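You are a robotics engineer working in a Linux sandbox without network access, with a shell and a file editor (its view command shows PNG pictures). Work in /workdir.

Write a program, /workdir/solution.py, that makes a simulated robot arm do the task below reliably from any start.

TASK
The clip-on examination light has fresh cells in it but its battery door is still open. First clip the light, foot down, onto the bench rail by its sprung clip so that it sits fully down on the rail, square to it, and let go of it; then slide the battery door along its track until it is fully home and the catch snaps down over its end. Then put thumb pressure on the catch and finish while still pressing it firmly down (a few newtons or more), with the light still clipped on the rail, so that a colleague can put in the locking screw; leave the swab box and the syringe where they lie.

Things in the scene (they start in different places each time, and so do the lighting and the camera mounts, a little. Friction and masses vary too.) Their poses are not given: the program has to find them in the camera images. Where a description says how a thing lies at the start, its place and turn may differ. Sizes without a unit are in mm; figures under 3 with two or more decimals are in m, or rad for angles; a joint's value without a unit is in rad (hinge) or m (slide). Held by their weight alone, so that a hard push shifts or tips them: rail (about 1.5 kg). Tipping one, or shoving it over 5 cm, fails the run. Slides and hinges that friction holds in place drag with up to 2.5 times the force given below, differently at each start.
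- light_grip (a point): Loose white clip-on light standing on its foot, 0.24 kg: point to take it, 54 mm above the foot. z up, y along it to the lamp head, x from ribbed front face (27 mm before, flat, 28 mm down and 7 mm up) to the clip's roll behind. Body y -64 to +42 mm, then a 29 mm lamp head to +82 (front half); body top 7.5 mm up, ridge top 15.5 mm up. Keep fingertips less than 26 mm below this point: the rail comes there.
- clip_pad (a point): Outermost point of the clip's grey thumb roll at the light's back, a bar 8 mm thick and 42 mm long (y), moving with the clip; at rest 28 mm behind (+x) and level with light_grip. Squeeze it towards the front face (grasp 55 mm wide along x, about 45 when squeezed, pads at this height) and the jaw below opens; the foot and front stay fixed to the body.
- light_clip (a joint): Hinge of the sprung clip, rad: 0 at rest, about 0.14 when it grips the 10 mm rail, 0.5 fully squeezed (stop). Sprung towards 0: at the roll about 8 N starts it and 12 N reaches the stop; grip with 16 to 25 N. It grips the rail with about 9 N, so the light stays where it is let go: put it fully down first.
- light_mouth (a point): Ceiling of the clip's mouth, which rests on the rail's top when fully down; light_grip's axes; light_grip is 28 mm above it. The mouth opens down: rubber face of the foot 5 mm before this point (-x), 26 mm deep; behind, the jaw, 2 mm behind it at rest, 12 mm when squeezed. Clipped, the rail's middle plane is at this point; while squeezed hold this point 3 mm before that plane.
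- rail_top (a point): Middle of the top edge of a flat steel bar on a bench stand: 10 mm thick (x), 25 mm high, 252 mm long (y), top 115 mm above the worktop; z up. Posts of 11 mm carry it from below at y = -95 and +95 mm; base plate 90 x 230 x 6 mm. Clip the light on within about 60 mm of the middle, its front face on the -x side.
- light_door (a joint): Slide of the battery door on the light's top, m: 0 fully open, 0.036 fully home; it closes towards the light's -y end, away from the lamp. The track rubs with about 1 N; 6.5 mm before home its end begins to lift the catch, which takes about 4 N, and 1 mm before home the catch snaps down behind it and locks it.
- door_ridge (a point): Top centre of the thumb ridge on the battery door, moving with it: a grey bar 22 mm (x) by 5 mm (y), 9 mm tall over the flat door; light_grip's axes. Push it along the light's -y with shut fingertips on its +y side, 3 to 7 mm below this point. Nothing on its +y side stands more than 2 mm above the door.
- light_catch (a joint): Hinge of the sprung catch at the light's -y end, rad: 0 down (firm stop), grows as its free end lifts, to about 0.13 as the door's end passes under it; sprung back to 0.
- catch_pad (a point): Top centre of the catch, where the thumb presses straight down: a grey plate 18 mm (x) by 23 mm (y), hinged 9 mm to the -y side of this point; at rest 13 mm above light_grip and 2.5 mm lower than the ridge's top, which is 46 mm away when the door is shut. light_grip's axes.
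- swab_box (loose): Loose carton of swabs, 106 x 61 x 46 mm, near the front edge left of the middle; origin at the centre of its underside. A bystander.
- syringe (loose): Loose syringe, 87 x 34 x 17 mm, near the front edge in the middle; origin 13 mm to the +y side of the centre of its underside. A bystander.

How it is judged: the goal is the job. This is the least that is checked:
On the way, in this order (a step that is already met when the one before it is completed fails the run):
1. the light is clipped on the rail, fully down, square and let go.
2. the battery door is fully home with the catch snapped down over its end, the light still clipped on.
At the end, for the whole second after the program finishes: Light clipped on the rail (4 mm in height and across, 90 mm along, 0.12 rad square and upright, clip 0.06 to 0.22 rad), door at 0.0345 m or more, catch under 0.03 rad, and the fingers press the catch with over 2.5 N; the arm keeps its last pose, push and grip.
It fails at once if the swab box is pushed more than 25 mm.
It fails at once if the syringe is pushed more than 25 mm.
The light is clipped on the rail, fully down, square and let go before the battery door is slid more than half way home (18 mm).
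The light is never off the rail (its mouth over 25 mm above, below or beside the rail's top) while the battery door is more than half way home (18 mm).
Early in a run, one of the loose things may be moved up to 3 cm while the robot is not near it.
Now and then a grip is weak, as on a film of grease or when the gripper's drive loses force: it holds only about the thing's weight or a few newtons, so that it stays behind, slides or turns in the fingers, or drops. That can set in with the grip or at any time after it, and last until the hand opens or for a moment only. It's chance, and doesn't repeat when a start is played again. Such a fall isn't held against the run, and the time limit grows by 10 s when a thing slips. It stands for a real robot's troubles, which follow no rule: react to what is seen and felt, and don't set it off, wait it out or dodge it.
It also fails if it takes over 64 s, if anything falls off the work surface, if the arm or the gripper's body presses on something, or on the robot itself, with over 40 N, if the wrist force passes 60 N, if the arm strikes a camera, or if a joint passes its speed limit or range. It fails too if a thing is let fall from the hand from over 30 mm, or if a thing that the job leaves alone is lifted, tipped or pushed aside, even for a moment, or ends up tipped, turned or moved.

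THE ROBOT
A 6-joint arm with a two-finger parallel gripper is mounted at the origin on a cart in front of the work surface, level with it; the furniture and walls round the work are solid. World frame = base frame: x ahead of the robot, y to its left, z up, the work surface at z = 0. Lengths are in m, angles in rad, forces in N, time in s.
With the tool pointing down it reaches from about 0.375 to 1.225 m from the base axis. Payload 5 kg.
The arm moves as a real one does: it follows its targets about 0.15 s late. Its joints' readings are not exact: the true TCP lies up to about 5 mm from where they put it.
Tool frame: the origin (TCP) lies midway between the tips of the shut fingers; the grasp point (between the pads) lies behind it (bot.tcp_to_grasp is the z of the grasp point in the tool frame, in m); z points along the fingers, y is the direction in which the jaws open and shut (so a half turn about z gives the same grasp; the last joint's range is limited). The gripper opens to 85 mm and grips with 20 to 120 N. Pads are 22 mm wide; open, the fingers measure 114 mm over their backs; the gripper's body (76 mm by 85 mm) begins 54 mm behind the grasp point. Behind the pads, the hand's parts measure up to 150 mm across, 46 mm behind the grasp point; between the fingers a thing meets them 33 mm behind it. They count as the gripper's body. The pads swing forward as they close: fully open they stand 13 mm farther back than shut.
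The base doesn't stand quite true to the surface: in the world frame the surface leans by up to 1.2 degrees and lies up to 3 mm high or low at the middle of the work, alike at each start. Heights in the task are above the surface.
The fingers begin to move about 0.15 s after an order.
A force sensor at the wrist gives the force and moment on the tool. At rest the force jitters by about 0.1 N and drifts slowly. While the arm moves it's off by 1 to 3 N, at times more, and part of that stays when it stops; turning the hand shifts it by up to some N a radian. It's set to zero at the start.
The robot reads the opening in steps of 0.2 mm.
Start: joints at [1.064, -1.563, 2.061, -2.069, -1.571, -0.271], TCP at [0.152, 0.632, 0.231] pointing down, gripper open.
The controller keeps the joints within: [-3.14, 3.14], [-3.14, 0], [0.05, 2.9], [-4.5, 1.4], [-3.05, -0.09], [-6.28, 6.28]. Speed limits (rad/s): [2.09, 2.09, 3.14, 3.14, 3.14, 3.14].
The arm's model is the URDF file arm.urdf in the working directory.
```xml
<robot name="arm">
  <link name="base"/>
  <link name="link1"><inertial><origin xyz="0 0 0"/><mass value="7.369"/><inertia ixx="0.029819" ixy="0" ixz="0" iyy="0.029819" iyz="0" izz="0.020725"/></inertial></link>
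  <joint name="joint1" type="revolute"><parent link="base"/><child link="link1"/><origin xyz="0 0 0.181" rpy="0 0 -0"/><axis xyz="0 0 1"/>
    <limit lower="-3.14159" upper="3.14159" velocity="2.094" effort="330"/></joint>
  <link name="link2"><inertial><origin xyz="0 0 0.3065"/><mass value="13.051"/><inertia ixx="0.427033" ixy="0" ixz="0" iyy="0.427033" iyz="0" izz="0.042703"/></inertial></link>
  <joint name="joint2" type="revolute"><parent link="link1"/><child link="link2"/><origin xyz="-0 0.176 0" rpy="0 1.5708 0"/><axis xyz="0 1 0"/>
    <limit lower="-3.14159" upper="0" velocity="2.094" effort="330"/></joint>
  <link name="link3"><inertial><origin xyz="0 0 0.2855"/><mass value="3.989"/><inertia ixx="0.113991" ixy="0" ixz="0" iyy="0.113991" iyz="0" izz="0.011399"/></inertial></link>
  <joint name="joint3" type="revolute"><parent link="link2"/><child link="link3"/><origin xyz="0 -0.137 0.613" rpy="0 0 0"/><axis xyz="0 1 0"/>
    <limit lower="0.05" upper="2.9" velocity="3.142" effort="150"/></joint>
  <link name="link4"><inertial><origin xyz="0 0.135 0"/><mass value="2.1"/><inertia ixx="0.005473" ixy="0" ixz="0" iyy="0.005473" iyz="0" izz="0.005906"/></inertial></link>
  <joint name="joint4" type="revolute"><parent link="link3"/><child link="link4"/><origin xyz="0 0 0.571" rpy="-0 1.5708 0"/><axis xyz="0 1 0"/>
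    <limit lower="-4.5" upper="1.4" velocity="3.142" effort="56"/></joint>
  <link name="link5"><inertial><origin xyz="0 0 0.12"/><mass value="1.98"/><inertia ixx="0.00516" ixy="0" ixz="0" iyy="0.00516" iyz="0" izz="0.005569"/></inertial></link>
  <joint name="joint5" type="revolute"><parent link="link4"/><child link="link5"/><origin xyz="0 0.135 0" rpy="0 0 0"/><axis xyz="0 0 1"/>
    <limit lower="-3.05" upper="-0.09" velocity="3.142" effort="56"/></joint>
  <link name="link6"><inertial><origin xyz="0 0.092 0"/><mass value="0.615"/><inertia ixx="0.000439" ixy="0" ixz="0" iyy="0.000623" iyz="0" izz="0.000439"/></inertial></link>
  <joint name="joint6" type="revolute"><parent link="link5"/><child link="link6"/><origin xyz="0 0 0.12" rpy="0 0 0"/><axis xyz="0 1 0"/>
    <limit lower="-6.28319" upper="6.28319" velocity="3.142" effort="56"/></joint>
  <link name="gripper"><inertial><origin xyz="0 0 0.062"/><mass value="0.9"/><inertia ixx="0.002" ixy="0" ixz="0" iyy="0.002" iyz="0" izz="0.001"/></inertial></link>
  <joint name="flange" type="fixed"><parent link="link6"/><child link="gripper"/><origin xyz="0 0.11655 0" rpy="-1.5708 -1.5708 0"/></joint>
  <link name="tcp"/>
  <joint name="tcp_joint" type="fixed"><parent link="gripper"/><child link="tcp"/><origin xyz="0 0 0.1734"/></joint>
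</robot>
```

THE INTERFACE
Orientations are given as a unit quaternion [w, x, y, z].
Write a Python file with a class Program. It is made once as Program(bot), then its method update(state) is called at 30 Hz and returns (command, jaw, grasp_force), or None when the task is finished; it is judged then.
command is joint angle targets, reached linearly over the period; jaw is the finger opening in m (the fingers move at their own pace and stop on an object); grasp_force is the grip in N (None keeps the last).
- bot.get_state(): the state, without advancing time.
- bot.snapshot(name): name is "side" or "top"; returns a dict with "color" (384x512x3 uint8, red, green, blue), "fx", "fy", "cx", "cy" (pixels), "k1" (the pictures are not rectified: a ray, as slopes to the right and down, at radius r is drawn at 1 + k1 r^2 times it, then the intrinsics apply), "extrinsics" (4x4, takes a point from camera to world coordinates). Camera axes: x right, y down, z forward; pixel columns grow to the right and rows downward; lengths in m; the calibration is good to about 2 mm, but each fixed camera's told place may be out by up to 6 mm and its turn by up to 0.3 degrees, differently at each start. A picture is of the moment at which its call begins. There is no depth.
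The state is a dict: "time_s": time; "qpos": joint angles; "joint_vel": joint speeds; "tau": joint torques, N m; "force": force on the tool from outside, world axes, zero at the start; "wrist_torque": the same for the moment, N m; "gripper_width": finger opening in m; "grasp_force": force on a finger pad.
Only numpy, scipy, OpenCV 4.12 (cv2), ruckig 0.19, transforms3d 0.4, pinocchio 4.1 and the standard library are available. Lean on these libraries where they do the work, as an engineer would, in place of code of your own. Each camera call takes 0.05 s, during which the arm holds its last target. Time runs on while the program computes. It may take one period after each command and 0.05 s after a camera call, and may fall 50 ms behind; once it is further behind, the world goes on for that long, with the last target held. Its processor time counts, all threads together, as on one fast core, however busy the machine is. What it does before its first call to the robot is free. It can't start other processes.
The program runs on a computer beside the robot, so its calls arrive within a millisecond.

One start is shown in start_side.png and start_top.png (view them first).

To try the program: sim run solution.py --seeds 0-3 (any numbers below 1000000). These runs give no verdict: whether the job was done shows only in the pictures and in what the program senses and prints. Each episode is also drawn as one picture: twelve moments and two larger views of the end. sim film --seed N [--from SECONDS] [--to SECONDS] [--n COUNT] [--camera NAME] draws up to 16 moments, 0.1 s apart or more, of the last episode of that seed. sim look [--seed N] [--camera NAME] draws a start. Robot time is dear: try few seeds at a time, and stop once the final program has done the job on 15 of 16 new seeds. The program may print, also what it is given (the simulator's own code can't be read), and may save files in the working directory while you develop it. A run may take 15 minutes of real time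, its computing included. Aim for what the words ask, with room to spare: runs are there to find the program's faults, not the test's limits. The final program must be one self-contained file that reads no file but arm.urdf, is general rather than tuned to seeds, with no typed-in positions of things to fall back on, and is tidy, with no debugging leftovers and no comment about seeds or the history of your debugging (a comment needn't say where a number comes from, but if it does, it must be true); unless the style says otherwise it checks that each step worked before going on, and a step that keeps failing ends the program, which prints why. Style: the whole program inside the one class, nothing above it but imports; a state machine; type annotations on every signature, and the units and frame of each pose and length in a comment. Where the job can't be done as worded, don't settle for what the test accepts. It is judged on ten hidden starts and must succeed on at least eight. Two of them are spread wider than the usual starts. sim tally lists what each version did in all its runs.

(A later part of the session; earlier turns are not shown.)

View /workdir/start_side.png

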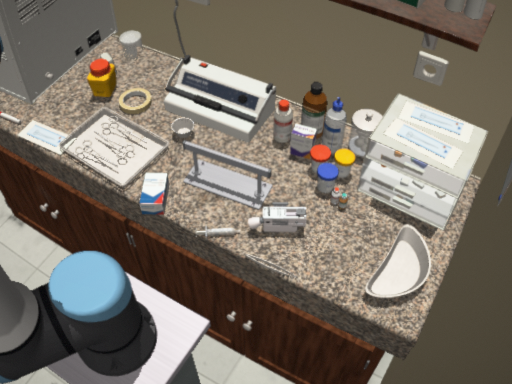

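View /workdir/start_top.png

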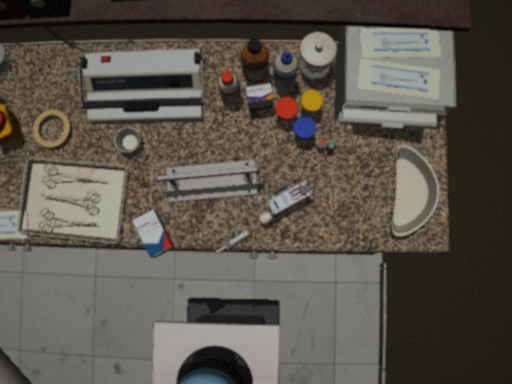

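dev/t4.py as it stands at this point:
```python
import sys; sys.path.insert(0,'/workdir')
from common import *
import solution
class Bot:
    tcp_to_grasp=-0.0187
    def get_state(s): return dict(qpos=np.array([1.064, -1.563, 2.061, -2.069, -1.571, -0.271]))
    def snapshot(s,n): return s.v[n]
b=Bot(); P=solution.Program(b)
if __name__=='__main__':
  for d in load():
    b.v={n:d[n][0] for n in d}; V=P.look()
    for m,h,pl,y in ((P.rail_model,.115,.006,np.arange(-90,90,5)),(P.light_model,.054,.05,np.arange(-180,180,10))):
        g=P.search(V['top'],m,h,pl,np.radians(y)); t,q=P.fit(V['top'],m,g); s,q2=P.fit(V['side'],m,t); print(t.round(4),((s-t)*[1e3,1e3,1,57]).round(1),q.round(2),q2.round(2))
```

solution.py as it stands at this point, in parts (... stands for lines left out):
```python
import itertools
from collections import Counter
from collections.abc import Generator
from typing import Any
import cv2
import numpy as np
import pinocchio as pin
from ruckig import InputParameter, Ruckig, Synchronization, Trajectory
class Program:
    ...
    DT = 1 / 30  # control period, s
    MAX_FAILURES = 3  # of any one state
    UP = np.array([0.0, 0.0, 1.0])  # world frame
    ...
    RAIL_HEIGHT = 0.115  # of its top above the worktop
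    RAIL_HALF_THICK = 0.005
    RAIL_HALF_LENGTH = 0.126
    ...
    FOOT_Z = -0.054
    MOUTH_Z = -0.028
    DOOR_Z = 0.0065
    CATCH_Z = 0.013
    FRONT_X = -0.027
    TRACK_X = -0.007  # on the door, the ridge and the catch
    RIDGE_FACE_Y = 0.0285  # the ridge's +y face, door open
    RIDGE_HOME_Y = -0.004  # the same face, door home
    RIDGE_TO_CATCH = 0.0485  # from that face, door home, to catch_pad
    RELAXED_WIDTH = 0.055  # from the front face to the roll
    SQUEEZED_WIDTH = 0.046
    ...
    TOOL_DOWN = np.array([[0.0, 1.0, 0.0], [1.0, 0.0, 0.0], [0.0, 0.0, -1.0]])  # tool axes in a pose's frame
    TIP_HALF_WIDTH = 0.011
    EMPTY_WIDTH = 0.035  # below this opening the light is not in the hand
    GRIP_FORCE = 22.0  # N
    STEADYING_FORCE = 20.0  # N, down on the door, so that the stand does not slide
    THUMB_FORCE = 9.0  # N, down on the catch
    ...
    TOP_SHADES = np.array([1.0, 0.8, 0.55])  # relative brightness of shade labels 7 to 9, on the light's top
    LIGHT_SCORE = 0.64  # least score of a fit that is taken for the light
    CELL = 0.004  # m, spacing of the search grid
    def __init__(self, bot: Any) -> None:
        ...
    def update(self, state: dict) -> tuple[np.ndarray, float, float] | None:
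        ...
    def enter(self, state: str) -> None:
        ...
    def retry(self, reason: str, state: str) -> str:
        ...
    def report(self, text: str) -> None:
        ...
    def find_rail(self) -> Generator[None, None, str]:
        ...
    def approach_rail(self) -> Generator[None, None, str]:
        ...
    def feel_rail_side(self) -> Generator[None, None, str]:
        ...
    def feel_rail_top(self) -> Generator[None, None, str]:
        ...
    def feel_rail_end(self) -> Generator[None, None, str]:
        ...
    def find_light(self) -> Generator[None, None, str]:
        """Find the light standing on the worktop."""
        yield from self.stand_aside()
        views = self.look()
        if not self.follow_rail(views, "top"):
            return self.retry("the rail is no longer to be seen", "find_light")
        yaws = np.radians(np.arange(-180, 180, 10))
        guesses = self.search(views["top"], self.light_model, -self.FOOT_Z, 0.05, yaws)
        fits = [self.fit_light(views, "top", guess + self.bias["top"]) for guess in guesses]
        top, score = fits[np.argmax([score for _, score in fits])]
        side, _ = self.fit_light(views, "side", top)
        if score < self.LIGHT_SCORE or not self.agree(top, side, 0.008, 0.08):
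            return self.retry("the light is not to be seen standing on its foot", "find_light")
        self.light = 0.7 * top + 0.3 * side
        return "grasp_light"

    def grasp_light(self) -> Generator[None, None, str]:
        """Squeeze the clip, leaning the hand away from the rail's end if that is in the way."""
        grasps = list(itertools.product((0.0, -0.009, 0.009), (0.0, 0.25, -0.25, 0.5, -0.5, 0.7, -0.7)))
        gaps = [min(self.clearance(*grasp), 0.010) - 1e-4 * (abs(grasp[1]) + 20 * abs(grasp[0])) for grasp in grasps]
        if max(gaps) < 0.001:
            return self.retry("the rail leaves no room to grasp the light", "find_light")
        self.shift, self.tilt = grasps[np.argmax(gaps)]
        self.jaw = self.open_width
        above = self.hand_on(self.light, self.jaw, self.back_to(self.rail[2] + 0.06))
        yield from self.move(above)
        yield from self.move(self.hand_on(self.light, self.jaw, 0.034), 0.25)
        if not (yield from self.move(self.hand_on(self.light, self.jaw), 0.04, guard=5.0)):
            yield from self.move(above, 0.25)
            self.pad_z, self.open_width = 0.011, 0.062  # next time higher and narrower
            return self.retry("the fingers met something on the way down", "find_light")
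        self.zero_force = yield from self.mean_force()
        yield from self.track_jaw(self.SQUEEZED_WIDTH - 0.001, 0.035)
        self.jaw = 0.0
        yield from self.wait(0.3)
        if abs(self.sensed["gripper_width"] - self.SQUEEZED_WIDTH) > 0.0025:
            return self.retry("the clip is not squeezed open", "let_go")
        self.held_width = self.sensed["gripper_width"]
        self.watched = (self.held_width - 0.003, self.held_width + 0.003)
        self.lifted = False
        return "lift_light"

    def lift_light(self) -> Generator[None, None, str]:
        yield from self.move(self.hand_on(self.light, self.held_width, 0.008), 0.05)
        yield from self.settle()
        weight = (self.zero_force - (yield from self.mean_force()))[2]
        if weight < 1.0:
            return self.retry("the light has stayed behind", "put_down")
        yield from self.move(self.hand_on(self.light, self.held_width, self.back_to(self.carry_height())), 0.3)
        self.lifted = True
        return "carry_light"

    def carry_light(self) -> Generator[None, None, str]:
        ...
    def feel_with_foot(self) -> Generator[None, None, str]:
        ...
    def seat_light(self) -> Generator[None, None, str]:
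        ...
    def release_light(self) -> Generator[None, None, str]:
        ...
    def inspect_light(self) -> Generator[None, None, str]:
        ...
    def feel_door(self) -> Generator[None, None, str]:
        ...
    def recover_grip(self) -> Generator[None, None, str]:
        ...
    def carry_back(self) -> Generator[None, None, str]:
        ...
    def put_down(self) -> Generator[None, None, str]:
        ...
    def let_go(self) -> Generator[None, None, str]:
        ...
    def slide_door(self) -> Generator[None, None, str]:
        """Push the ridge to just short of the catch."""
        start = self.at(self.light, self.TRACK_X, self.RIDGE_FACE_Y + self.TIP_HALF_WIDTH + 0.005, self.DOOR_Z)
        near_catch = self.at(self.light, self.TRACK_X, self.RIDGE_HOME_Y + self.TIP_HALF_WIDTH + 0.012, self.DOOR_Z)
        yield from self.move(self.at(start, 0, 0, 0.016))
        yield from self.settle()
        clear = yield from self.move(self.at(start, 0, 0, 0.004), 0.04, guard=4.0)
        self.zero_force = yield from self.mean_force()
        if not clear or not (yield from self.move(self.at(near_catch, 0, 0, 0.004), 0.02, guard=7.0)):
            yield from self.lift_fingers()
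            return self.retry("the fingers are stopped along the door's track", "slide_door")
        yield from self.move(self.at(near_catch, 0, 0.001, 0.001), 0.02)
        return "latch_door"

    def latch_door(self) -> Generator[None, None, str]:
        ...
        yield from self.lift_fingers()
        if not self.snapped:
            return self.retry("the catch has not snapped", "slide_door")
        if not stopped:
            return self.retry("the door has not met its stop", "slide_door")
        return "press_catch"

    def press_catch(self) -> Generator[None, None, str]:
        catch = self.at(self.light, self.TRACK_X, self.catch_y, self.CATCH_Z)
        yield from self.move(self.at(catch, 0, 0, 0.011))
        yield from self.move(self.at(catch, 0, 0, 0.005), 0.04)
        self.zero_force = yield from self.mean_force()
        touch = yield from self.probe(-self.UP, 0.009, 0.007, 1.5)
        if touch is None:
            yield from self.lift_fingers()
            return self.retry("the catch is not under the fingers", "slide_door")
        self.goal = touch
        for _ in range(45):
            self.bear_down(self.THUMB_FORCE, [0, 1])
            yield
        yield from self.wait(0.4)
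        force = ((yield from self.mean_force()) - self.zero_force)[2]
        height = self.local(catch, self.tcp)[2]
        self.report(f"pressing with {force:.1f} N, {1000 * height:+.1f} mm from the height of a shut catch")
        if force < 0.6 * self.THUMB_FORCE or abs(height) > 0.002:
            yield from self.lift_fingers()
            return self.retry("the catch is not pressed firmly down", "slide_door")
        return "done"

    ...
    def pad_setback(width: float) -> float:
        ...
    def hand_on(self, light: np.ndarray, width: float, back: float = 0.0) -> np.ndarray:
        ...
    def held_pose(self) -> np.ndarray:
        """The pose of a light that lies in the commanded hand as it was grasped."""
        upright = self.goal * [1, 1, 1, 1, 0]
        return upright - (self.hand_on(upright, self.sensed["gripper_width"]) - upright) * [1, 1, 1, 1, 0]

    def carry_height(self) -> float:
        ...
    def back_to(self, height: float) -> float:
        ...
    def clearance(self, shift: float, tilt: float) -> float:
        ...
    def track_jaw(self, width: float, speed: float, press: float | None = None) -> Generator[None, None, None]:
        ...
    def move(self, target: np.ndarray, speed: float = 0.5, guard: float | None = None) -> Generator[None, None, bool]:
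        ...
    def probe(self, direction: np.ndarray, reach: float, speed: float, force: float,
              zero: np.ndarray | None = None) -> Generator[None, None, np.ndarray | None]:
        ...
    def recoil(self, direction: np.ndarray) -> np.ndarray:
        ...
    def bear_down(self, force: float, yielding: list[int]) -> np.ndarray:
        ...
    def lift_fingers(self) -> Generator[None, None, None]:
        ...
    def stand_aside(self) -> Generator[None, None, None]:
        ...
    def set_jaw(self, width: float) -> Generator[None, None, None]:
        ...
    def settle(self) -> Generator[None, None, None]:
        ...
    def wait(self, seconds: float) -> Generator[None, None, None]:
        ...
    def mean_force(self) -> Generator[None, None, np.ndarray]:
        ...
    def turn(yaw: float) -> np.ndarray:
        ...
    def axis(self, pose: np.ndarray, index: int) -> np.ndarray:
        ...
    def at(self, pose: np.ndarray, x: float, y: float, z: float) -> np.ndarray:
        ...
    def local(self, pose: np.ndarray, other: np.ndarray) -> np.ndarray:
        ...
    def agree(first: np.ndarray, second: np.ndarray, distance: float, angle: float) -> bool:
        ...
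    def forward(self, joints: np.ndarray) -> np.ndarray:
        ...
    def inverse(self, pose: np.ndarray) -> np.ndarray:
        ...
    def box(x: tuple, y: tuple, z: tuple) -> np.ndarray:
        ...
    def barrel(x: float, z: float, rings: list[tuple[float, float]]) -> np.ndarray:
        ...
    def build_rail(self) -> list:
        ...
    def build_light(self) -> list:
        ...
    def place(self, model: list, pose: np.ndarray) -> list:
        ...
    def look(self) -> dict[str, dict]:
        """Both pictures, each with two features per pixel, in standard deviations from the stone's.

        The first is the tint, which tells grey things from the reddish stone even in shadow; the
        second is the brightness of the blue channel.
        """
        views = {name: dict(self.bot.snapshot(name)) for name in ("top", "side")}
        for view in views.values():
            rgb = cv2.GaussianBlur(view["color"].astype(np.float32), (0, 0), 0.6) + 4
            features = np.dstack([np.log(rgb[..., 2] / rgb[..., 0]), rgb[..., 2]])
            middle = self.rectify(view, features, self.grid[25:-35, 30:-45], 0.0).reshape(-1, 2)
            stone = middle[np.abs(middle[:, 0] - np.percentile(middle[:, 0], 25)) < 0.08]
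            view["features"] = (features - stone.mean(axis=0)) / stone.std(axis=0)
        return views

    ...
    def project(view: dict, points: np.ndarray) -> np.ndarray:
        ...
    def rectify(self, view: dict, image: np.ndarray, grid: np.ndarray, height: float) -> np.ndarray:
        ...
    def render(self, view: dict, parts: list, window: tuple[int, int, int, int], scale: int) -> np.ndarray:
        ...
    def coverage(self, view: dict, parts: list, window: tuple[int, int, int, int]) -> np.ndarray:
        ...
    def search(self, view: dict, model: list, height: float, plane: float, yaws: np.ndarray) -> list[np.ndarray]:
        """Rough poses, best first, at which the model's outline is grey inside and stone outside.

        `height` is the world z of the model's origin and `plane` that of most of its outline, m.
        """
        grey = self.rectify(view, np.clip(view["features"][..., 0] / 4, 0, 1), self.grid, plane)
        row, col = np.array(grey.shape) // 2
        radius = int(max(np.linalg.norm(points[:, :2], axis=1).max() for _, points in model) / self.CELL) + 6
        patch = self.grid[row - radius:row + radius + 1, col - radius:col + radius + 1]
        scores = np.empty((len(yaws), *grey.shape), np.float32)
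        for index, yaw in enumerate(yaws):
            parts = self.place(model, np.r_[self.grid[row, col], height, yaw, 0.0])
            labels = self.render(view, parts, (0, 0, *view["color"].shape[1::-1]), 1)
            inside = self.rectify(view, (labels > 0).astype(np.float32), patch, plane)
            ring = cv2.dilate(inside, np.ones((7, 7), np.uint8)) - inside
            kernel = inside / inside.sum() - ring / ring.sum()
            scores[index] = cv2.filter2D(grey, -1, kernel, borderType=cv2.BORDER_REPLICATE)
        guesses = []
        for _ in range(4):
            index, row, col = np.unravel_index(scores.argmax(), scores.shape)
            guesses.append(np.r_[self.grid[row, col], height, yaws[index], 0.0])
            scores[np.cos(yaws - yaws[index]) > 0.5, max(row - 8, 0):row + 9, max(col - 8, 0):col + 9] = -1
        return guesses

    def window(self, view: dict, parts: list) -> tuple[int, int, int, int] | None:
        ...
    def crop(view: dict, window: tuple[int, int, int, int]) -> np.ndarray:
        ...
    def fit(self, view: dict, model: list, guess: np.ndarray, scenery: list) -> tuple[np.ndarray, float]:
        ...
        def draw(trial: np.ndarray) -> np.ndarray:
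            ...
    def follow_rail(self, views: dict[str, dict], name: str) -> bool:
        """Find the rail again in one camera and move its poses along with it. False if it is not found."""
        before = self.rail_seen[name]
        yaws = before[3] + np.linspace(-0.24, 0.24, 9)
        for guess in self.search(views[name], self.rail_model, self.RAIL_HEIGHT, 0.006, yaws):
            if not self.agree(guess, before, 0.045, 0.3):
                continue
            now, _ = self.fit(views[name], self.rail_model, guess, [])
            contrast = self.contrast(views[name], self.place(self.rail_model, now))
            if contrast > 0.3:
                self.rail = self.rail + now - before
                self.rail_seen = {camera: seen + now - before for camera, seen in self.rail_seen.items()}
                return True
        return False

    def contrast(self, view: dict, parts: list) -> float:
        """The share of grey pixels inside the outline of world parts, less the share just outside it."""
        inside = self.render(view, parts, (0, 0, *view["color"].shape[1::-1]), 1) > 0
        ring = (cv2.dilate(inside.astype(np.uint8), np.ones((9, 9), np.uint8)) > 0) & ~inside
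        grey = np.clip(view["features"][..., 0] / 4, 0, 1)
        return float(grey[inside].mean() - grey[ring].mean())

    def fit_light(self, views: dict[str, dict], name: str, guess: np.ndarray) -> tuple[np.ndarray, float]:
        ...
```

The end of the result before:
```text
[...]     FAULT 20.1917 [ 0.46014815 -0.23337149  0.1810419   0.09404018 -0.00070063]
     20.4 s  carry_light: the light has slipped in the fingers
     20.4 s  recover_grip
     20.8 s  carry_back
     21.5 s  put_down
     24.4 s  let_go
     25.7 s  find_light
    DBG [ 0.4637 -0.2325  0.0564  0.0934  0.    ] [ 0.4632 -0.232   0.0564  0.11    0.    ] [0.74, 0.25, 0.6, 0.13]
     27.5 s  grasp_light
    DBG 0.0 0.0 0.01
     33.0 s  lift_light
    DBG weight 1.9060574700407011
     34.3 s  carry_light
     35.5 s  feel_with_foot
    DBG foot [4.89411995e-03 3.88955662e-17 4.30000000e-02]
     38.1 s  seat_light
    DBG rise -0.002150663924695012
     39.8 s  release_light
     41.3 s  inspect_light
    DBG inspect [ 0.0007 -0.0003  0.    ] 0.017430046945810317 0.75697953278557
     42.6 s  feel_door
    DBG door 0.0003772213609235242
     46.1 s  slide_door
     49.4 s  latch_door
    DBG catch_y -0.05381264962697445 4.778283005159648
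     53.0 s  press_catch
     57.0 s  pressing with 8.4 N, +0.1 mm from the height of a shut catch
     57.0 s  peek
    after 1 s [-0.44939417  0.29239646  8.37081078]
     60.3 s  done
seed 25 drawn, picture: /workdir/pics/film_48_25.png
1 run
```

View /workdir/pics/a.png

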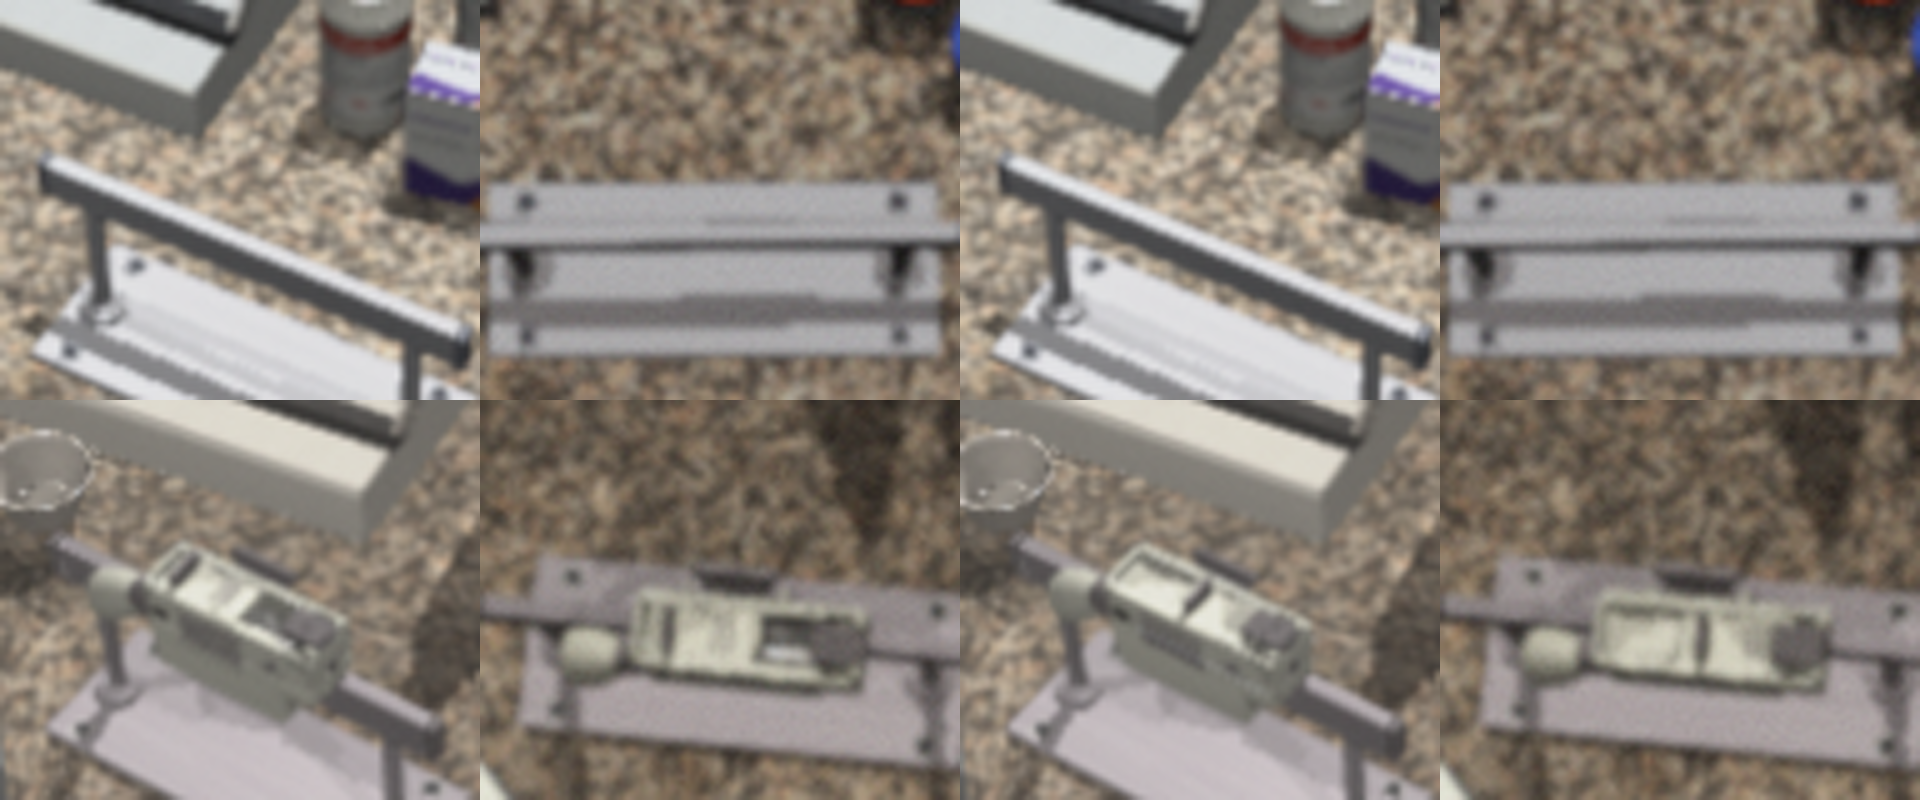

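```bash
cd /workdir; cat > dev/t9.py <<'E'
from t4 import *
T=[]
for sd in list(range(19))+[20,21,22,23,24,25]:
    looks,info=pickle.load(open(f'/workdir/logs/seed{sd}.looks','rb'))
    P.bias=info['bias']; P.rail_seen=info['rail_seen']; P.rail=info['rail']
    L=[l for l in looks if l[0]=='find_light']
    for l in (L[:1]+L[-1:] if sd in(23,24) else L[:1]):
        b.v=l[3]; V=P.look(); o=[]
        for k,g in enumerate(P.search(V['top'],P.light_model,.054,.05,np.radians(np.arange(-180,180,10)))):
            p,q=P.fit_light(V,'top',g+P.bias['top']); o.append((round(q,2),round(P.contrast(V['top'],P.place(P.light_model,p-P.bias['top'])),2),round(P.fit_light(V,'side',p)[1],2)))
            if k==0 and sd in(6,9,23,24,25,12):
                u,v=proj(V['top'],p[:3]).astype(int); T.append(cv2.resize(V['top']['color'][v-30:v+30,u-38:u+38]*1.3,None,fx=6,fy=6,interpolation=cv2.INTER_CUBIC))
        print(sd,o)
save('a.png',np.vstack([np.hstack(T[:4]),np.hstack(T[4:8])]))
E
python3 dev/t9.py
```

View /workdir/pics/a.png

```text
0 [(0.87, 0.77, 0.83), (0.35, 0.47, 0.32), (0.54, 0.45, 0.57), (0.47, 0.45, 0.45)]
1 [(0.86, 0.82, 0.78), (0.34, 0.51, 0.29), (0.56, 0.48, 0.62), (0.25, 0.43, 0.56)]
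2 [(0.89, 0.79, 0.82), (0.24, 0.49, 0.41), (0.25, 0.42, 0.62), (0.54, 0.46, 0.57)]
3 [(0.88, 0.79, 0.78), (0.31, 0.5, 0.39), (0.55, 0.47, 0.59), (0.44, 0.42, 0.42)]
4 [(0.85, 0.76, 0.82), (0.24, 0.45, 0.36), (0.54, 0.47, 0.59), (0.44, 0.45, 0.37)]
5 [(0.87, 0.77, 0.81), (0.54, 0.49, 0.49), (0.37, 0.38, 0.6), (0.45, 0.45, 0.34)]
6 [(0.75, 0.7, 0.78), (0.29, 0.51, 0.33), (0.55, 0.47, 0.62), (0.29, 0.39, 0.47)]
7 [(0.84, 0.75, 0.8), (0.16, 0.49, 0.22), (0.55, 0.47, 0.57), (0.19, 0.45, 0.61)]
8 [(0.84, 0.74, 0.77), (0.29, 0.48, 0.39), (0.54, 0.47, 0.56), (0.45, 0.46, 0.37)]
9 [(0.76, 0.83, 0.73), (0.27, 0.51, 0.25), (0.56, 0.47, 0.62), (0.29, 0.45, 0.64)]
10 [(0.9, 0.74, 0.86), (0.56, 0.48, 0.57), (0.32, 0.48, 0.36), (0.49, 0.44, 0.5)]
11 [(0.84, 0.76, 0.8), (0.24, 0.49, 0.42), (0.54, 0.45, 0.64), (0.48, 0.45, 0.63)]
12 [(0.83, 0.79, 0.81), (0.36, 0.54, 0.41), (0.62, 0.47, 0.62), (0.54, 0.48, 0.54)]
13 [(0.86, 0.8, 0.82), (0.34, 0.53, 0.44), (0.57, 0.47, 0.59), (0.44, 0.44, 0.44)]
14 [(0.89, 0.79, 0.85), (0.3, 0.45, 0.61), (0.53, 0.46, 0.53), (0.27, 0.47, 0.29)]
15 [(0.8, 0.79, 0.82), (0.25, 0.45, 0.62), (0.37, 0.52, 0.35), (0.54, 0.48, 0.53)]
16 [(0.83, 0.78, 0.79), (0.27, 0.48, 0.26), (0.56, 0.49, 0.58), (0.23, 0.44, 0.61)]
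17 [(0.81, 0.76, 0.77), (0.37, 0.54, 0.33), (0.54, 0.46, 0.63), (0.43, 0.45, 0.47)]
18 [(0.89, 0.82, 0.78), (0.31, 0.53, 0.27), (0.35, 0.46, 0.61), (0.56, 0.48, 0.56)]
20 [(0.77, 0.72, 0.75), (0.57, 0.46, 0.62), (0.26, 0.46, 0.5), (0.45, 0.44, 0.44)]
21 [(0.85, 0.81, 0.75), (0.33, 0.51, 0.37), (0.28, 0.37, 0.57), (0.57, 0.49, 0.52)]
22 [(0.89, 0.8, 0.86), (0.34, 0.5, 0.32), (0.21, 0.48, 0.64), (0.54, 0.47, 0.59)]
23 [(0.84, 0.75, 0.8), (0.3, 0.47, 0.36), (0.2, 0.46, 0.64), (0.52, 0.45, 0.57)]
23 [(0.12, 0.44, 0.1), (0.06, 0.42, 0.43), (0.52, 0.44, 0.58), (0.16, 0.44, 0.39)]
24 [(0.72, 0.74, 0.67), (0.35, 0.55, 0.35), (0.51, 0.45, 0.6), (0.47, 0.41, 0.39)]
24 [(0.49, 0.56, 0.34), (0.46, 0.46, 0.38), (0.54, 0.47, 0.61), (0.2, 0.4, 0.16)]
25 [(0.75, 0.79, 0.69), (0.27, 0.53, 0.24), (0.59, 0.46, 0.65), (0.12, 0.41, 0.57)]
```

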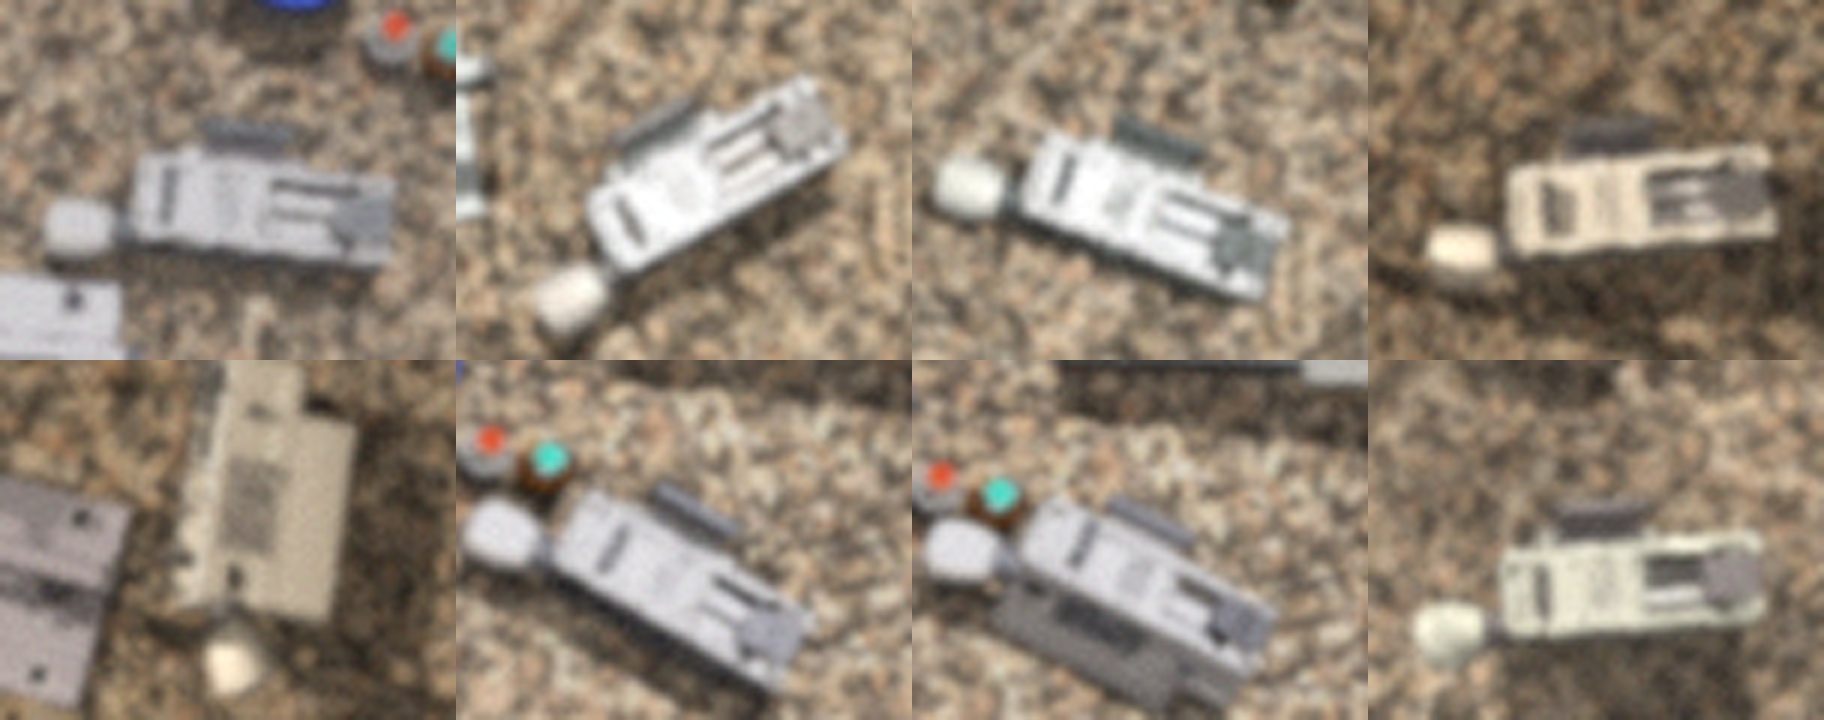

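```bash
cd /workdir; python3 - <<'E'
s=open('solution.py').read()
def rep(a,b):
    global s
    assert s.count(a)==1,(s.count(a),a); s=s.replace(a,b)
rep('''        fits = [self.fit_light(views, "top", guess + self.bias["top"]) for guess in guesses]
        top, score = fits[np.argmax([score for _, score in fits])]
        side, _ = self.fit_light(views, "side", top)
        if score < self.LIGHT_SCORE or''','''        fits = [self.fit_light(views, "top", guess + self.bias["top"]) for guess in guesses]
        scores = [(score + self.contrast(views["top"], self.place(self.light_model, pose - self.bias["top"]))) / 2
                  for pose, score in fits]
        top, _ = fits[np.argmax(scores)]
        side, _ = self.fit_light(views, "side", top)
        if max(scores) < self.LIGHT_SCORE or''')
rep('''            contrast = self.contrast(views[name], self.place(self.rail_model, now))
            if contrast > 0.3:''','''            if self.contrast(views[name], self.place(self.rail_model, now)) > 0.3:''')
rep('''        return float(grey[inside].mean() - grey[ring].mean())''','''        return float(grey[inside].mean() - grey[ring].mean()) if inside.any() else 0.0''')
rep('''        grey = np.clip(view["features"][..., 0] / 4, 0, 1)
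        return float(grey[inside].mean() - grey[ring].mean())''','''        return float(view["grey"][inside].mean() - view["grey"][ring].mean())''')
rep('''self.rectify(view, np.clip(view["features"][..., 0] / 4, 0, 1), self.grid, plane)''','''self.rectify(view, view["grey"], self.grid, plane)''')
rep('''/ stone.std(axis=0)
''','''/ stone.std(axis=0)
            view["grey"] = np.clip(view["features"][..., 0] / 4, 0, 1)  # 0 on the stone, 1 on grey things
''')
rep('''        gaps = [min(self.clearance(*grasp), 0.010) - 1e-4 * (abs(grasp[1]) + 20 * abs(grasp[0])) for grasp in grasps]
''','''        # Any gap of 10 mm will do; among such grasps the plainest wins.
        gaps = [min(self.clearance(shift, tilt), 0.010) - 0.002 * abs(shift) - 0.0001 * abs(tilt)
                for shift, tilt in grasps]
''')
rep('''(0.0, 0.25, -0.25, 0.5, -0.5, 0.7, -0.7)))
''','''(0.0, 0.25, -0.25, 0.5, -0.5, 0.7, -0.7)))  # m, rad
''')
rep('''        upright = self.goal * [1, 1, 1, 1, 0]
        return upright - (self.hand_on(upright, self.sensed["gripper_width"]) - upright) * [1, 1, 1, 1, 0]
''','''        offset = self.hand_on(self.goal, self.sensed["gripper_width"]) - self.goal
        return np.append((self.goal - offset)[:4], 0.0)
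''')
rep('''        start = self.at(self.light, self.TRACK_X, self.RIDGE_FACE_Y''','''        # Poses of the fingertips on the door: behind the open ridge, and 12 mm short of home.
        start = self.at(self.light, self.TRACK_X, self.RIDGE_FACE_Y''')
rep('''    def press_catch(self) -> Generator[None, None, str]:
''','''    def press_catch(self) -> Generator[None, None, str]:
        """Press on the catch, and check that the force holds and that the catch is down."""
''')
rep('''    def lift_light(self) -> Generator[None, None, str]:
''','''    def lift_light(self) -> Generator[None, None, str]:
        """Lift a little and feel for the light's weight before lifting it clear."""
''')
open('solution.py','w').write(s)
E
awk 'length>120{print FILENAME": "FNR}' solution.py; sed -n 1,420p solution.py
```

```text
import itertools
from collections import Counter
from collections.abc import Generator
from typing import Any

import cv2
import numpy as np
import pinocchio as pin
from ruckig import InputParameter, Ruckig, Synchronization, Trajectory


class Program:
    """Clips the light on the rail, shuts its battery door and presses the catch.

    A state machine: each state is a generator that yields once per control period and returns
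    the name of the next state. The cameras place things relative to the rail, and touching the
    rail ties the cameras to the arm.

    Units: m, rad, N, s, unless a comment says mm or pixels.
    A pose is [x, y, z, yaw, tilt] in the world frame: turned by yaw about z, then by tilt about
    its own x. The rail's pose is that of rail_top and the light's that of light_grip. The hand's
    is that of the TCP: at zero tilt it points down, and its jaws close along the pose's x.
    A model is a list of convex parts (shade label, corner points in m), drawn in that order.
    """

    DT = 1 / 30  # control period, s
    MAX_FAILURES = 3  # of any one state
    UP = np.array([0.0, 0.0, 1.0])  # world frame

    # The rail, m, in its own frame.
    RAIL_HEIGHT = 0.115  # of its top above the worktop
    RAIL_HALF_THICK = 0.005
    RAIL_HALF_LENGTH = 0.126

    # The light, m, in its own frame.
    FOOT_Z = -0.054
    MOUTH_Z = -0.028
    DOOR_Z = 0.0065
    CATCH_Z = 0.013
    FRONT_X = -0.027
    TRACK_X = -0.007  # on the door, the ridge and the catch
    RIDGE_FACE_Y = 0.0285  # the ridge's +y face, door open
    RIDGE_HOME_Y = -0.004  # the same face, door home
    RIDGE_TO_CATCH = 0.0485  # from that face, door home, to catch_pad
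    RELAXED_WIDTH = 0.055  # from the front face to the roll
    SQUEEZED_WIDTH = 0.046

    # The hand; lengths in m.
    TOOL_DOWN = np.array([[0.0, 1.0, 0.0], [1.0, 0.0, 0.0], [0.0, 0.0, -1.0]])  # tool axes in a pose's frame
    TIP_HALF_WIDTH = 0.011
    EMPTY_WIDTH = 0.035  # below this opening the light is not in the hand
    GRIP_FORCE = 22.0  # N
    STEADYING_FORCE = 20.0  # N, down on the door, so that the stand does not slide
    THUMB_FORCE = 9.0  # N, down on the catch

    # Vision.
    TOP_SHADES = np.array([1.0, 0.8, 0.55])  # relative brightness of shade labels 7 to 9, on the light's top
    LIGHT_SCORE = 0.64  # least score of a fit that is taken for the light
    CELL = 0.004  # m, spacing of the search grid

    def __init__(self, bot: Any) -> None:
        cv2.setNumThreads(1)
        self.bot = bot
        self.arm = pin.buildModelFromUrdf("arm.urdf")
        self.arm_data = self.arm.createData()
        self.tcp_frame = self.arm.getFrameId("tcp")
        self.rail_model = self.build_rail()
        self.light_model = self.build_light()
        # World x and y, m, of the part of the worktop that is searched.
        spans = np.arange(0.26, 0.78, self.CELL), np.arange(-0.52, 0.42, self.CELL)
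        self.grid = np.dstack(np.meshgrid(*spans, indexing="ij"))

        self.sensed = bot.get_state()
        self.joints = np.array(self.sensed["qpos"])  # commanded, rad
        self.tcp = self.forward(self.joints)  # measured pose of the hand
        self.goal = self.tcp.copy()  # commanded pose of the hand
        self.jaw = 0.085  # commanded opening, m

        self.rail = np.zeros(5)  # pose
        self.light = np.zeros(5)  # pose in which it last stood or hung
        self.rail_seen: dict[str, np.ndarray] = {}  # the rail's pose as each camera has it
        self.bias: dict[str, np.ndarray] = {}  # felt pose less seen pose, for each camera
        self.shift = 0.0  # m, of the pads along the light's y
        self.tilt = 0.0  # rad, of the hand about the light's x
        self.pad_z = 0.003  # m, of the pads' centres in the light's frame
        self.open_width = 0.068  # m, opening round the light
        self.held_width = self.SQUEEZED_WIDTH  # m, opening on the squeezed clip
        self.watched: tuple[float, float] | None = None  # m, openings outside which the light has slipped
        self.lifted = False  # whether the light has left the line along which it was taken
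        self.zero_force = np.zeros(3)  # N, world frame, on the hand before its latest contact
        self.snapped = False  # whether the catch has been felt to snap
        self.catch_y = 0.0  # m, of catch_pad in the light's frame

        self.failures: Counter[str] = Counter()
        self.state = "find_rail"
        self.steps = self.find_rail()

    # ------------------------------------------------------------------ state machine

    def update(self, state: dict) -> tuple[np.ndarray, float, float] | None:
        self.sensed = state
        self.tcp = self.forward(state["qpos"])
        if self.watched is not None and not self.watched[0] < state["gripper_width"] < self.watched[1]:
            self.enter(self.retry("the light has slipped in the fingers", "recover_grip"))
        while self.state not in ("done", "failed"):
            try:
                next(self.steps)
            except StopIteration as end:
                self.enter(end.value)
            else:
                self.joints = self.inverse(self.goal)
                return self.joints, self.jaw, self.GRIP_FORCE
        return None

    def enter(self, state: str) -> None:
        self.report(state)
        self.state = state
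        if state not in ("done", "failed"):
            self.steps = getattr(self, state)()

    def retry(self, reason: str, state: str) -> str:
        """The state to go to after a failed check: the given one, or the end if it keeps failing."""
        self.failures[self.state] += 1
        if self.failures[self.state] >= self.MAX_FAILURES:
            self.report(f"giving up in {self.state}: {reason}")
            return "failed"
        self.report(f"{self.state}: {reason}")
        return state

    def report(self, text: str) -> None:
        print(f"{self.sensed['time_s']:5.1f} s  {text}")

    # ------------------------------------------------------------------ states: the rail

    def find_rail(self) -> Generator[None, None, str]:
        if self.rail_seen:
            yield from self.stand_aside()
        views = self.look()
        yaws = np.radians(np.arange(-90, 90, 5))
        for guess in self.search(views["top"], self.rail_model, self.RAIL_HEIGHT, 0.006, yaws):
            top, _ = self.fit(views["top"], self.rail_model, guess, [])
            side, _ = self.fit(views["side"], self.rail_model, top, [])
            contrast = self.contrast(views["top"], self.place(self.rail_model, top))
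            if contrast > 0.55 and self.agree(top, side, 0.03, 0.05):
                self.rail_seen = {"top": top, "side": side}
                self.rail = (top + side) / 2
                return "approach_rail"
        yield from self.wait(0.3)
        return self.retry("the rail is not in the pictures", "find_rail")

    def approach_rail(self) -> Generator[None, None, str]:
        """Hover over the rail and look again, for it may have been moved meanwhile."""
        self.jaw = 0.046
        yield from self.move(self.at(self.rail, 0, 0.03, 0.03))
        if not self.follow_rail(self.look(), "side"):
            return self.retry("the rail is not to be seen under the hand", "find_rail")
        return "feel_rail_side"

    def feel_rail_side(self) -> Generator[None, None, str]:
        """Straddle the bar and touch its -x face with a pad."""
        yield from self.move(self.at(self.rail, 0, 0, 0.010))
        if not (yield from self.move(self.at(self.rail, 0, 0, -0.017), 0.04, guard=4.0)):
            return self.retry("the fingers do not straddle the rail", "find_rail")
        touch = yield from self.probe(self.axis(self.rail, 0), 0.036, 0.018, 1.2)
        if touch is None:
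            return self.retry("no touch on the rail's side", "find_rail")
        face = self.local(self.rail, touch)[0] - self.sensed["gripper_width"] / 2
        self.rail = self.at(self.rail, face + self.RAIL_HALF_THICK, 0, 0)
        yield from self.move(self.at(self.rail, 0, 0, -0.010))
        return "feel_rail_top"

    def feel_rail_top(self) -> Generator[None, None, str]:
        yield from self.move(self.at(self.rail, 0, 0, 0.012))
        yield from self.set_jaw(0.0)
        touch = yield from self.probe(-self.UP, 0.026, 0.010, 1.2)
        if touch is None:
            return self.retry("no touch on the rail's top", "find_rail")
        self.rail[2] = touch[2]
        yield from self.move(self.at(self.rail, 0, 0, 0.012))
        return "feel_rail_end"

    def feel_rail_end(self) -> Generator[None, None, str]:
        """Touch the bar's +y end, which completes the rail's pose and gives each camera's bias."""
        end = self.RAIL_HALF_LENGTH + self.TIP_HALF_WIDTH  # the TCP's y at the touch, rail's frame
        yield from self.move(self.at(self.rail, 0, end + 0.025, 0.025))
        yield from self.wait(0.2)
        if not self.follow_rail(self.look(), "side"):
            return self.retry("the rail is not to be seen under the hand", "find_rail")
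        yield from self.move(self.at(self.rail, 0, end + 0.017, 0.006))
        if not (yield from self.move(self.at(self.rail, 0, end + 0.017, -0.007), 0.035, guard=4.0)):
            return self.retry("the fingers do not clear the rail's end", "find_rail")
        touch = yield from self.probe(-self.axis(self.rail, 1), 0.036, 0.018, 1.2)
        if touch is None:
            return self.retry("no touch on the rail's end", "find_rail")
        self.rail = self.at(self.rail, 0, self.local(self.rail, touch)[1] - end, 0)
        self.bias = {name: self.rail - seen for name, seen in self.rail_seen.items()}
        yield from self.move(self.at(self.rail, 0, end + 0.015, 0.015))
        return "find_light"

    # ------------------------------------------------------------------ states: clipping on

    def find_light(self) -> Generator[None, None, str]:
        """Find the light standing on the worktop."""
        yield from self.stand_aside()
        views = self.look()
        if not self.follow_rail(views, "top"):
            return self.retry("the rail is no longer to be seen", "find_light")
        yaws = np.radians(np.arange(-180, 180, 10))
        guesses = self.search(views["top"], self.light_model, -self.FOOT_Z, 0.05, yaws)
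        fits = [self.fit_light(views, "top", guess + self.bias["top"]) for guess in guesses]
        scores = [(score + self.contrast(views["top"], self.place(self.light_model, pose - self.bias["top"]))) / 2
                  for pose, score in fits]
        top, _ = fits[np.argmax(scores)]
        side, _ = self.fit_light(views, "side", top)
        if max(scores) < self.LIGHT_SCORE or not self.agree(top, side, 0.008, 0.08):
            return self.retry("the light is not to be seen standing on its foot", "find_light")
        self.light = 0.7 * top + 0.3 * side
        return "grasp_light"

    def grasp_light(self) -> Generator[None, None, str]:
        """Squeeze the clip, leaning the hand away from the rail's end if that is in the way."""
        grasps = list(itertools.product((0.0, -0.009, 0.009), (0.0, 0.25, -0.25, 0.5, -0.5, 0.7, -0.7)))  # m, rad
        # Any gap of 10 mm will do; among such grasps the plainest wins.
        gaps = [min(self.clearance(shift, tilt), 0.010) - 0.002 * abs(shift) - 0.0001 * abs(tilt)
                for shift, tilt in grasps]
        if max(gaps) < 0.001:
            return self.retry("the rail leaves no room to grasp the light", "find_light")
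        self.shift, self.tilt = grasps[np.argmax(gaps)]
        self.jaw = self.open_width
        above = self.hand_on(self.light, self.jaw, self.back_to(self.rail[2] + 0.06))
        yield from self.move(above)
        yield from self.move(self.hand_on(self.light, self.jaw, 0.034), 0.25)
        if not (yield from self.move(self.hand_on(self.light, self.jaw), 0.04, guard=5.0)):
            yield from self.move(above, 0.25)
            self.pad_z, self.open_width = 0.011, 0.062  # next time higher and narrower
            return self.retry("the fingers met something on the way down", "find_light")
        self.zero_force = yield from self.mean_force()
        yield from self.track_jaw(self.SQUEEZED_WIDTH - 0.001, 0.035)
        self.jaw = 0.0
        yield from self.wait(0.3)
        if abs(self.sensed["gripper_width"] - self.SQUEEZED_WIDTH) > 0.0025:
            return self.retry("the clip is not squeezed open", "let_go")
        self.held_width = self.sensed["gripper_width"]
        self.watched = (self.held_width - 0.003, self.held_width + 0.003)
        self.lifted = False
        return "lift_light"

    def lift_light(self) -> Generator[None, None, str]:
        """Lift a little and feel for the light's weight before lifting it clear."""
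        yield from self.move(self.hand_on(self.light, self.held_width, 0.008), 0.05)
        yield from self.settle()
        weight = (self.zero_force - (yield from self.mean_force()))[2]
        if weight < 1.0:
            return self.retry("the light has stayed behind", "put_down")
        yield from self.move(self.hand_on(self.light, self.held_width, self.back_to(self.carry_height())), 0.3)
        self.lifted = True
        return "carry_light"

    def carry_light(self) -> Generator[None, None, str]:
        over = self.at(self.rail, -0.002, 0, self.carry_height() - self.rail[2])
        yield from self.move(self.hand_on(over, self.held_width), 0.35)
        return "feel_with_foot"

    def feel_with_foot(self) -> Generator[None, None, str]:
        """Dip the foot before the rail, with the shorter jaw still above it, and touch the rail with it."""
        level = self.hand_on(self.at(self.rail, 0, 0, -self.FOOT_Z), self.held_width)
        for gap, dip in ((0.002, 0.011), (0.007, 0.016)):
            yield from self.move(self.at(level, -gap, 0, 0.010), 0.15)
            self.zero_force = yield from self.mean_force()
            if not (yield from self.move(self.at(level, -gap, 0, -dip), 0.03, guard=3.0)):
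                yield from self.move(self.at(self.goal, 0, 0, 0.003))
            touch = yield from self.probe(self.axis(self.rail, 0), gap + 0.012, 0.012, 1.2, self.zero_force)
            if touch is not None:
                yield from self.move(self.at(touch, -0.0025, 0, 0))
                return "seat_light"
        return self.retry("the foot does not find the rail", "carry_back")

    def seat_light(self) -> Generator[None, None, str]:
        """Lower the light until the mouth's ceiling bears on the rail, and check that the rail is in the mouth."""
        seated = self.hand_on(self.at(self.rail, 0, 0, -self.MOUTH_Z), self.held_width)
        touch = yield from self.probe(-self.UP, self.goal[2] - seated[2] + 0.011, 0.014, 6.0)
        if touch is None:
            # In a weak grip the light rests on the rail while the pads slide down it.
            if (self.sensed["force"] - self.zero_force)[2] < 1.5:
                return self.retry("the light does not come to rest on the rail", "carry_back")
            touch = self.recoil(-self.UP)
        if touch[2] - seated[2] > 0.007:
            if (yield from self.probe(-self.axis(self.rail, 0), 0.009, 0.014, 1.5)) is None:
                return self.retry("the jaw has landed on top of the rail", "carry_back")
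        yield from self.move(touch, 0.03)
        return "release_light"

    def release_light(self) -> Generator[None, None, str]:
        """Let the clip close while the hand keeps the light down and its foot against the rail."""
        self.watched = None
        yield from self.track_jaw(self.RELAXED_WIDTH + 0.001, 0.015, press=12.0)
        yield from self.set_jaw(self.open_width)
        yield from self.move(self.hand_on(self.held_pose(), self.jaw, 0.06))
        return "inspect_light"

    def inspect_light(self) -> Generator[None, None, str]:
        """See that the light hangs square on the rail, and where along it."""
        self.jaw = 0.0
        yield from self.stand_aside()
        views = self.look()
        seated = self.at(self.rail, 0, 0, -self.MOUTH_Z)
        for along in (0.0, -0.012, 0.012):
            seen, score = self.fit_light(views, "top", self.at(seated, 0, along, 0))
            offset = self.local(seated, seen)
            if score > self.LIGHT_SCORE and abs(offset[0]) < 0.006 and abs(seen[3] - seated[3]) < 0.08:
                self.light = self.at(seated, offset[0] / 2, offset[1], 0)
                return "feel_door"
        return self.retry("the light is not on the rail", "find_light")

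    def feel_door(self) -> Generator[None, None, str]:
        """Touch the door: its height shows whether the light is fully down. If it is not, push it down."""
        spot = self.at(self.light, self.TRACK_X + 0.002, 0.003, self.DOOR_Z)
        yield from self.move(self.at(spot, 0, 0, 0.025))
        yield from self.settle()
        yield from self.move(self.at(spot, 0, 0, 0.006), 0.04, guard=3.0)
        for force in (3.0, 28.0):
            touch = yield from self.probe(-self.UP, self.goal[2] - spot[2] + 0.005, 0.009, force)
            if touch is None:
                return self.retry("the door is not under the fingers", "inspect_light")
            if touch[2] - spot[2] < 0.0015:
                self.light[2] = touch[2] - self.DOOR_Z
                yield from self.move(self.at(spot, 0, 0, 0.016))
                return "slide_door"
        self.light[2] = touch[2] - self.DOOR_Z
        yield from self.move(self.at(touch, 0, 0, 0.04))
        return self.retry("the light is not fully down", "grasp_light")

    # ------------------------------------------------------------------ states: after a poor grip

    def recover_grip(self) -> Generator[None, None, str]:
        """Stop, and go on according to where the light is now."""
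        self.watched = None
        yield from self.wait(0.4)
        if self.sensed["gripper_width"] < self.EMPTY_WIDTH:
            yield from self.move(self.hand_on(self.held_pose(), self.sensed["gripper_width"], 0.06), 0.3)
            return "inspect_light"
        x, y, z = self.local(self.rail, self.held_pose())
        if abs(x) < 0.01 and abs(y) < 0.02 and z < -self.MOUTH_Z + 0.010:
            return "release_light"
        return "carry_back" if self.lifted else "put_down"

    def carry_back(self) -> Generator[None, None, str]:
        self.watched = (self.EMPTY_WIDTH, np.inf)
        width = self.sensed["gripper_width"]
        yield from self.move(self.at(self.goal, 0, 0, self.carry_height() - self.held_pose()[2]), 0.15)
        yield from self.move(self.hand_on(self.light, width, self.back_to(self.carry_height())), 0.3)
        return "put_down"

    def put_down(self) -> Generator[None, None, str]:
        """Stand the light where it was taken from; it may hang lower in the fingers than it did."""
        self.watched = (self.EMPTY_WIDTH, np.inf)
        width = self.sensed["gripper_width"]
        if self.held_pose()[2] > self.light[2] + 0.025:
            yield from self.move(self.hand_on(self.light, width, 0.025), 0.2)
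        yield from self.move(self.hand_on(self.light, width), 0.016, guard=6.0)
        return "let_go"

    def let_go(self) -> Generator[None, None, str]:
        self.watched = None
        if self.sensed["gripper_width"] > self.EMPTY_WIDTH:
            yield from self.track_jaw(self.RELAXED_WIDTH + 0.001, 0.04)
        yield from self.set_jaw(self.open_width)
        yield from self.move(self.hand_on(self.light, self.jaw, self.back_to(self.rail[2] + 0.06)), 0.3)
        return "find_light"

    # ------------------------------------------------------------------ states: door and catch

    def slide_door(self) -> Generator[None, None, str]:
        """Push the ridge to just short of the catch."""
        # Poses of the fingertips on the door: behind the open ridge, and 12 mm short of home.
        start = self.at(self.light, self.TRACK_X, self.RIDGE_FACE_Y + self.TIP_HALF_WIDTH + 0.005, self.DOOR_Z)
        near_catch = self.at(self.light, self.TRACK_X, self.RIDGE_HOME_Y + self.TIP_HALF_WIDTH + 0.012, self.DOOR_Z)
        yield from self.move(self.at(start, 0, 0, 0.016))
        yield from self.settle()
        clear = yield from self.move(self.at(start, 0, 0, 0.004), 0.04, guard=4.0)
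        self.zero_force = yield from self.mean_force()
        if not clear or not (yield from self.move(self.at(near_catch, 0, 0, 0.004), 0.02, guard=7.0)):
            yield from self.lift_fingers()
            return self.retry("the fingers are stopped along the door's track", "slide_door")
        yield from self.move(self.at(near_catch, 0, 0.001, 0.001), 0.02)
        return "latch_door"

    def latch_door(self) -> Generator[None, None, str]:
        """Push on while bearing down on the door.

        The catch takes about the force at which the stand slides, hence the bearing down. The door
        is home when the push has risen over the catch, dropped as it snaps, and risen at the stop.
        """
        for _ in range(24):
            self.bear_down(self.STEADYING_FORCE, [0])
            yield
        home = self.RIDGE_HOME_Y + self.TIP_HALF_WIDTH  # the TCP's y there, light's frame
        peak, stopped = 0.0, False
        while not stopped and self.local(self.light, self.goal)[1] > home - 0.008:
            self.goal = self.at(self.goal, 0, -0.007 * self.DT, 0)
            push = self.bear_down(self.STEADYING_FORCE, [0])[1]
            if not self.snapped:
                peak = max(peak, push)
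                self.snapped = peak > 3.0 and push < peak - 2.0
            stopped = push > (max(peak + 1.5, 7.0) if self.snapped else 12.0)
            yield
        self.catch_y = self.local(self.light, self.tcp)[1] - self.TIP_HALF_WIDTH - self.RIDGE_TO_CATCH
        yield from self.lift_fingers()
        if not self.snapped:
            return self.retry("the catch has not snapped", "slide_door")
        if not stopped:
            return self.retry("the door has not met its stop", "slide_door")
        return "press_catch"

    def press_catch(self) -> Generator[None, None, str]:
        """Press on the catch, and check that the force holds and that the catch is down."""
        catch = self.at(self.light, self.TRACK_X, self.catch_y, self.CATCH_Z)
        yield from self.move(self.at(catch, 0, 0, 0.011))
        yield from self.move(self.at(catch, 0, 0, 0.005), 0.04)
        self.zero_force = yield from self.mean_force()
```

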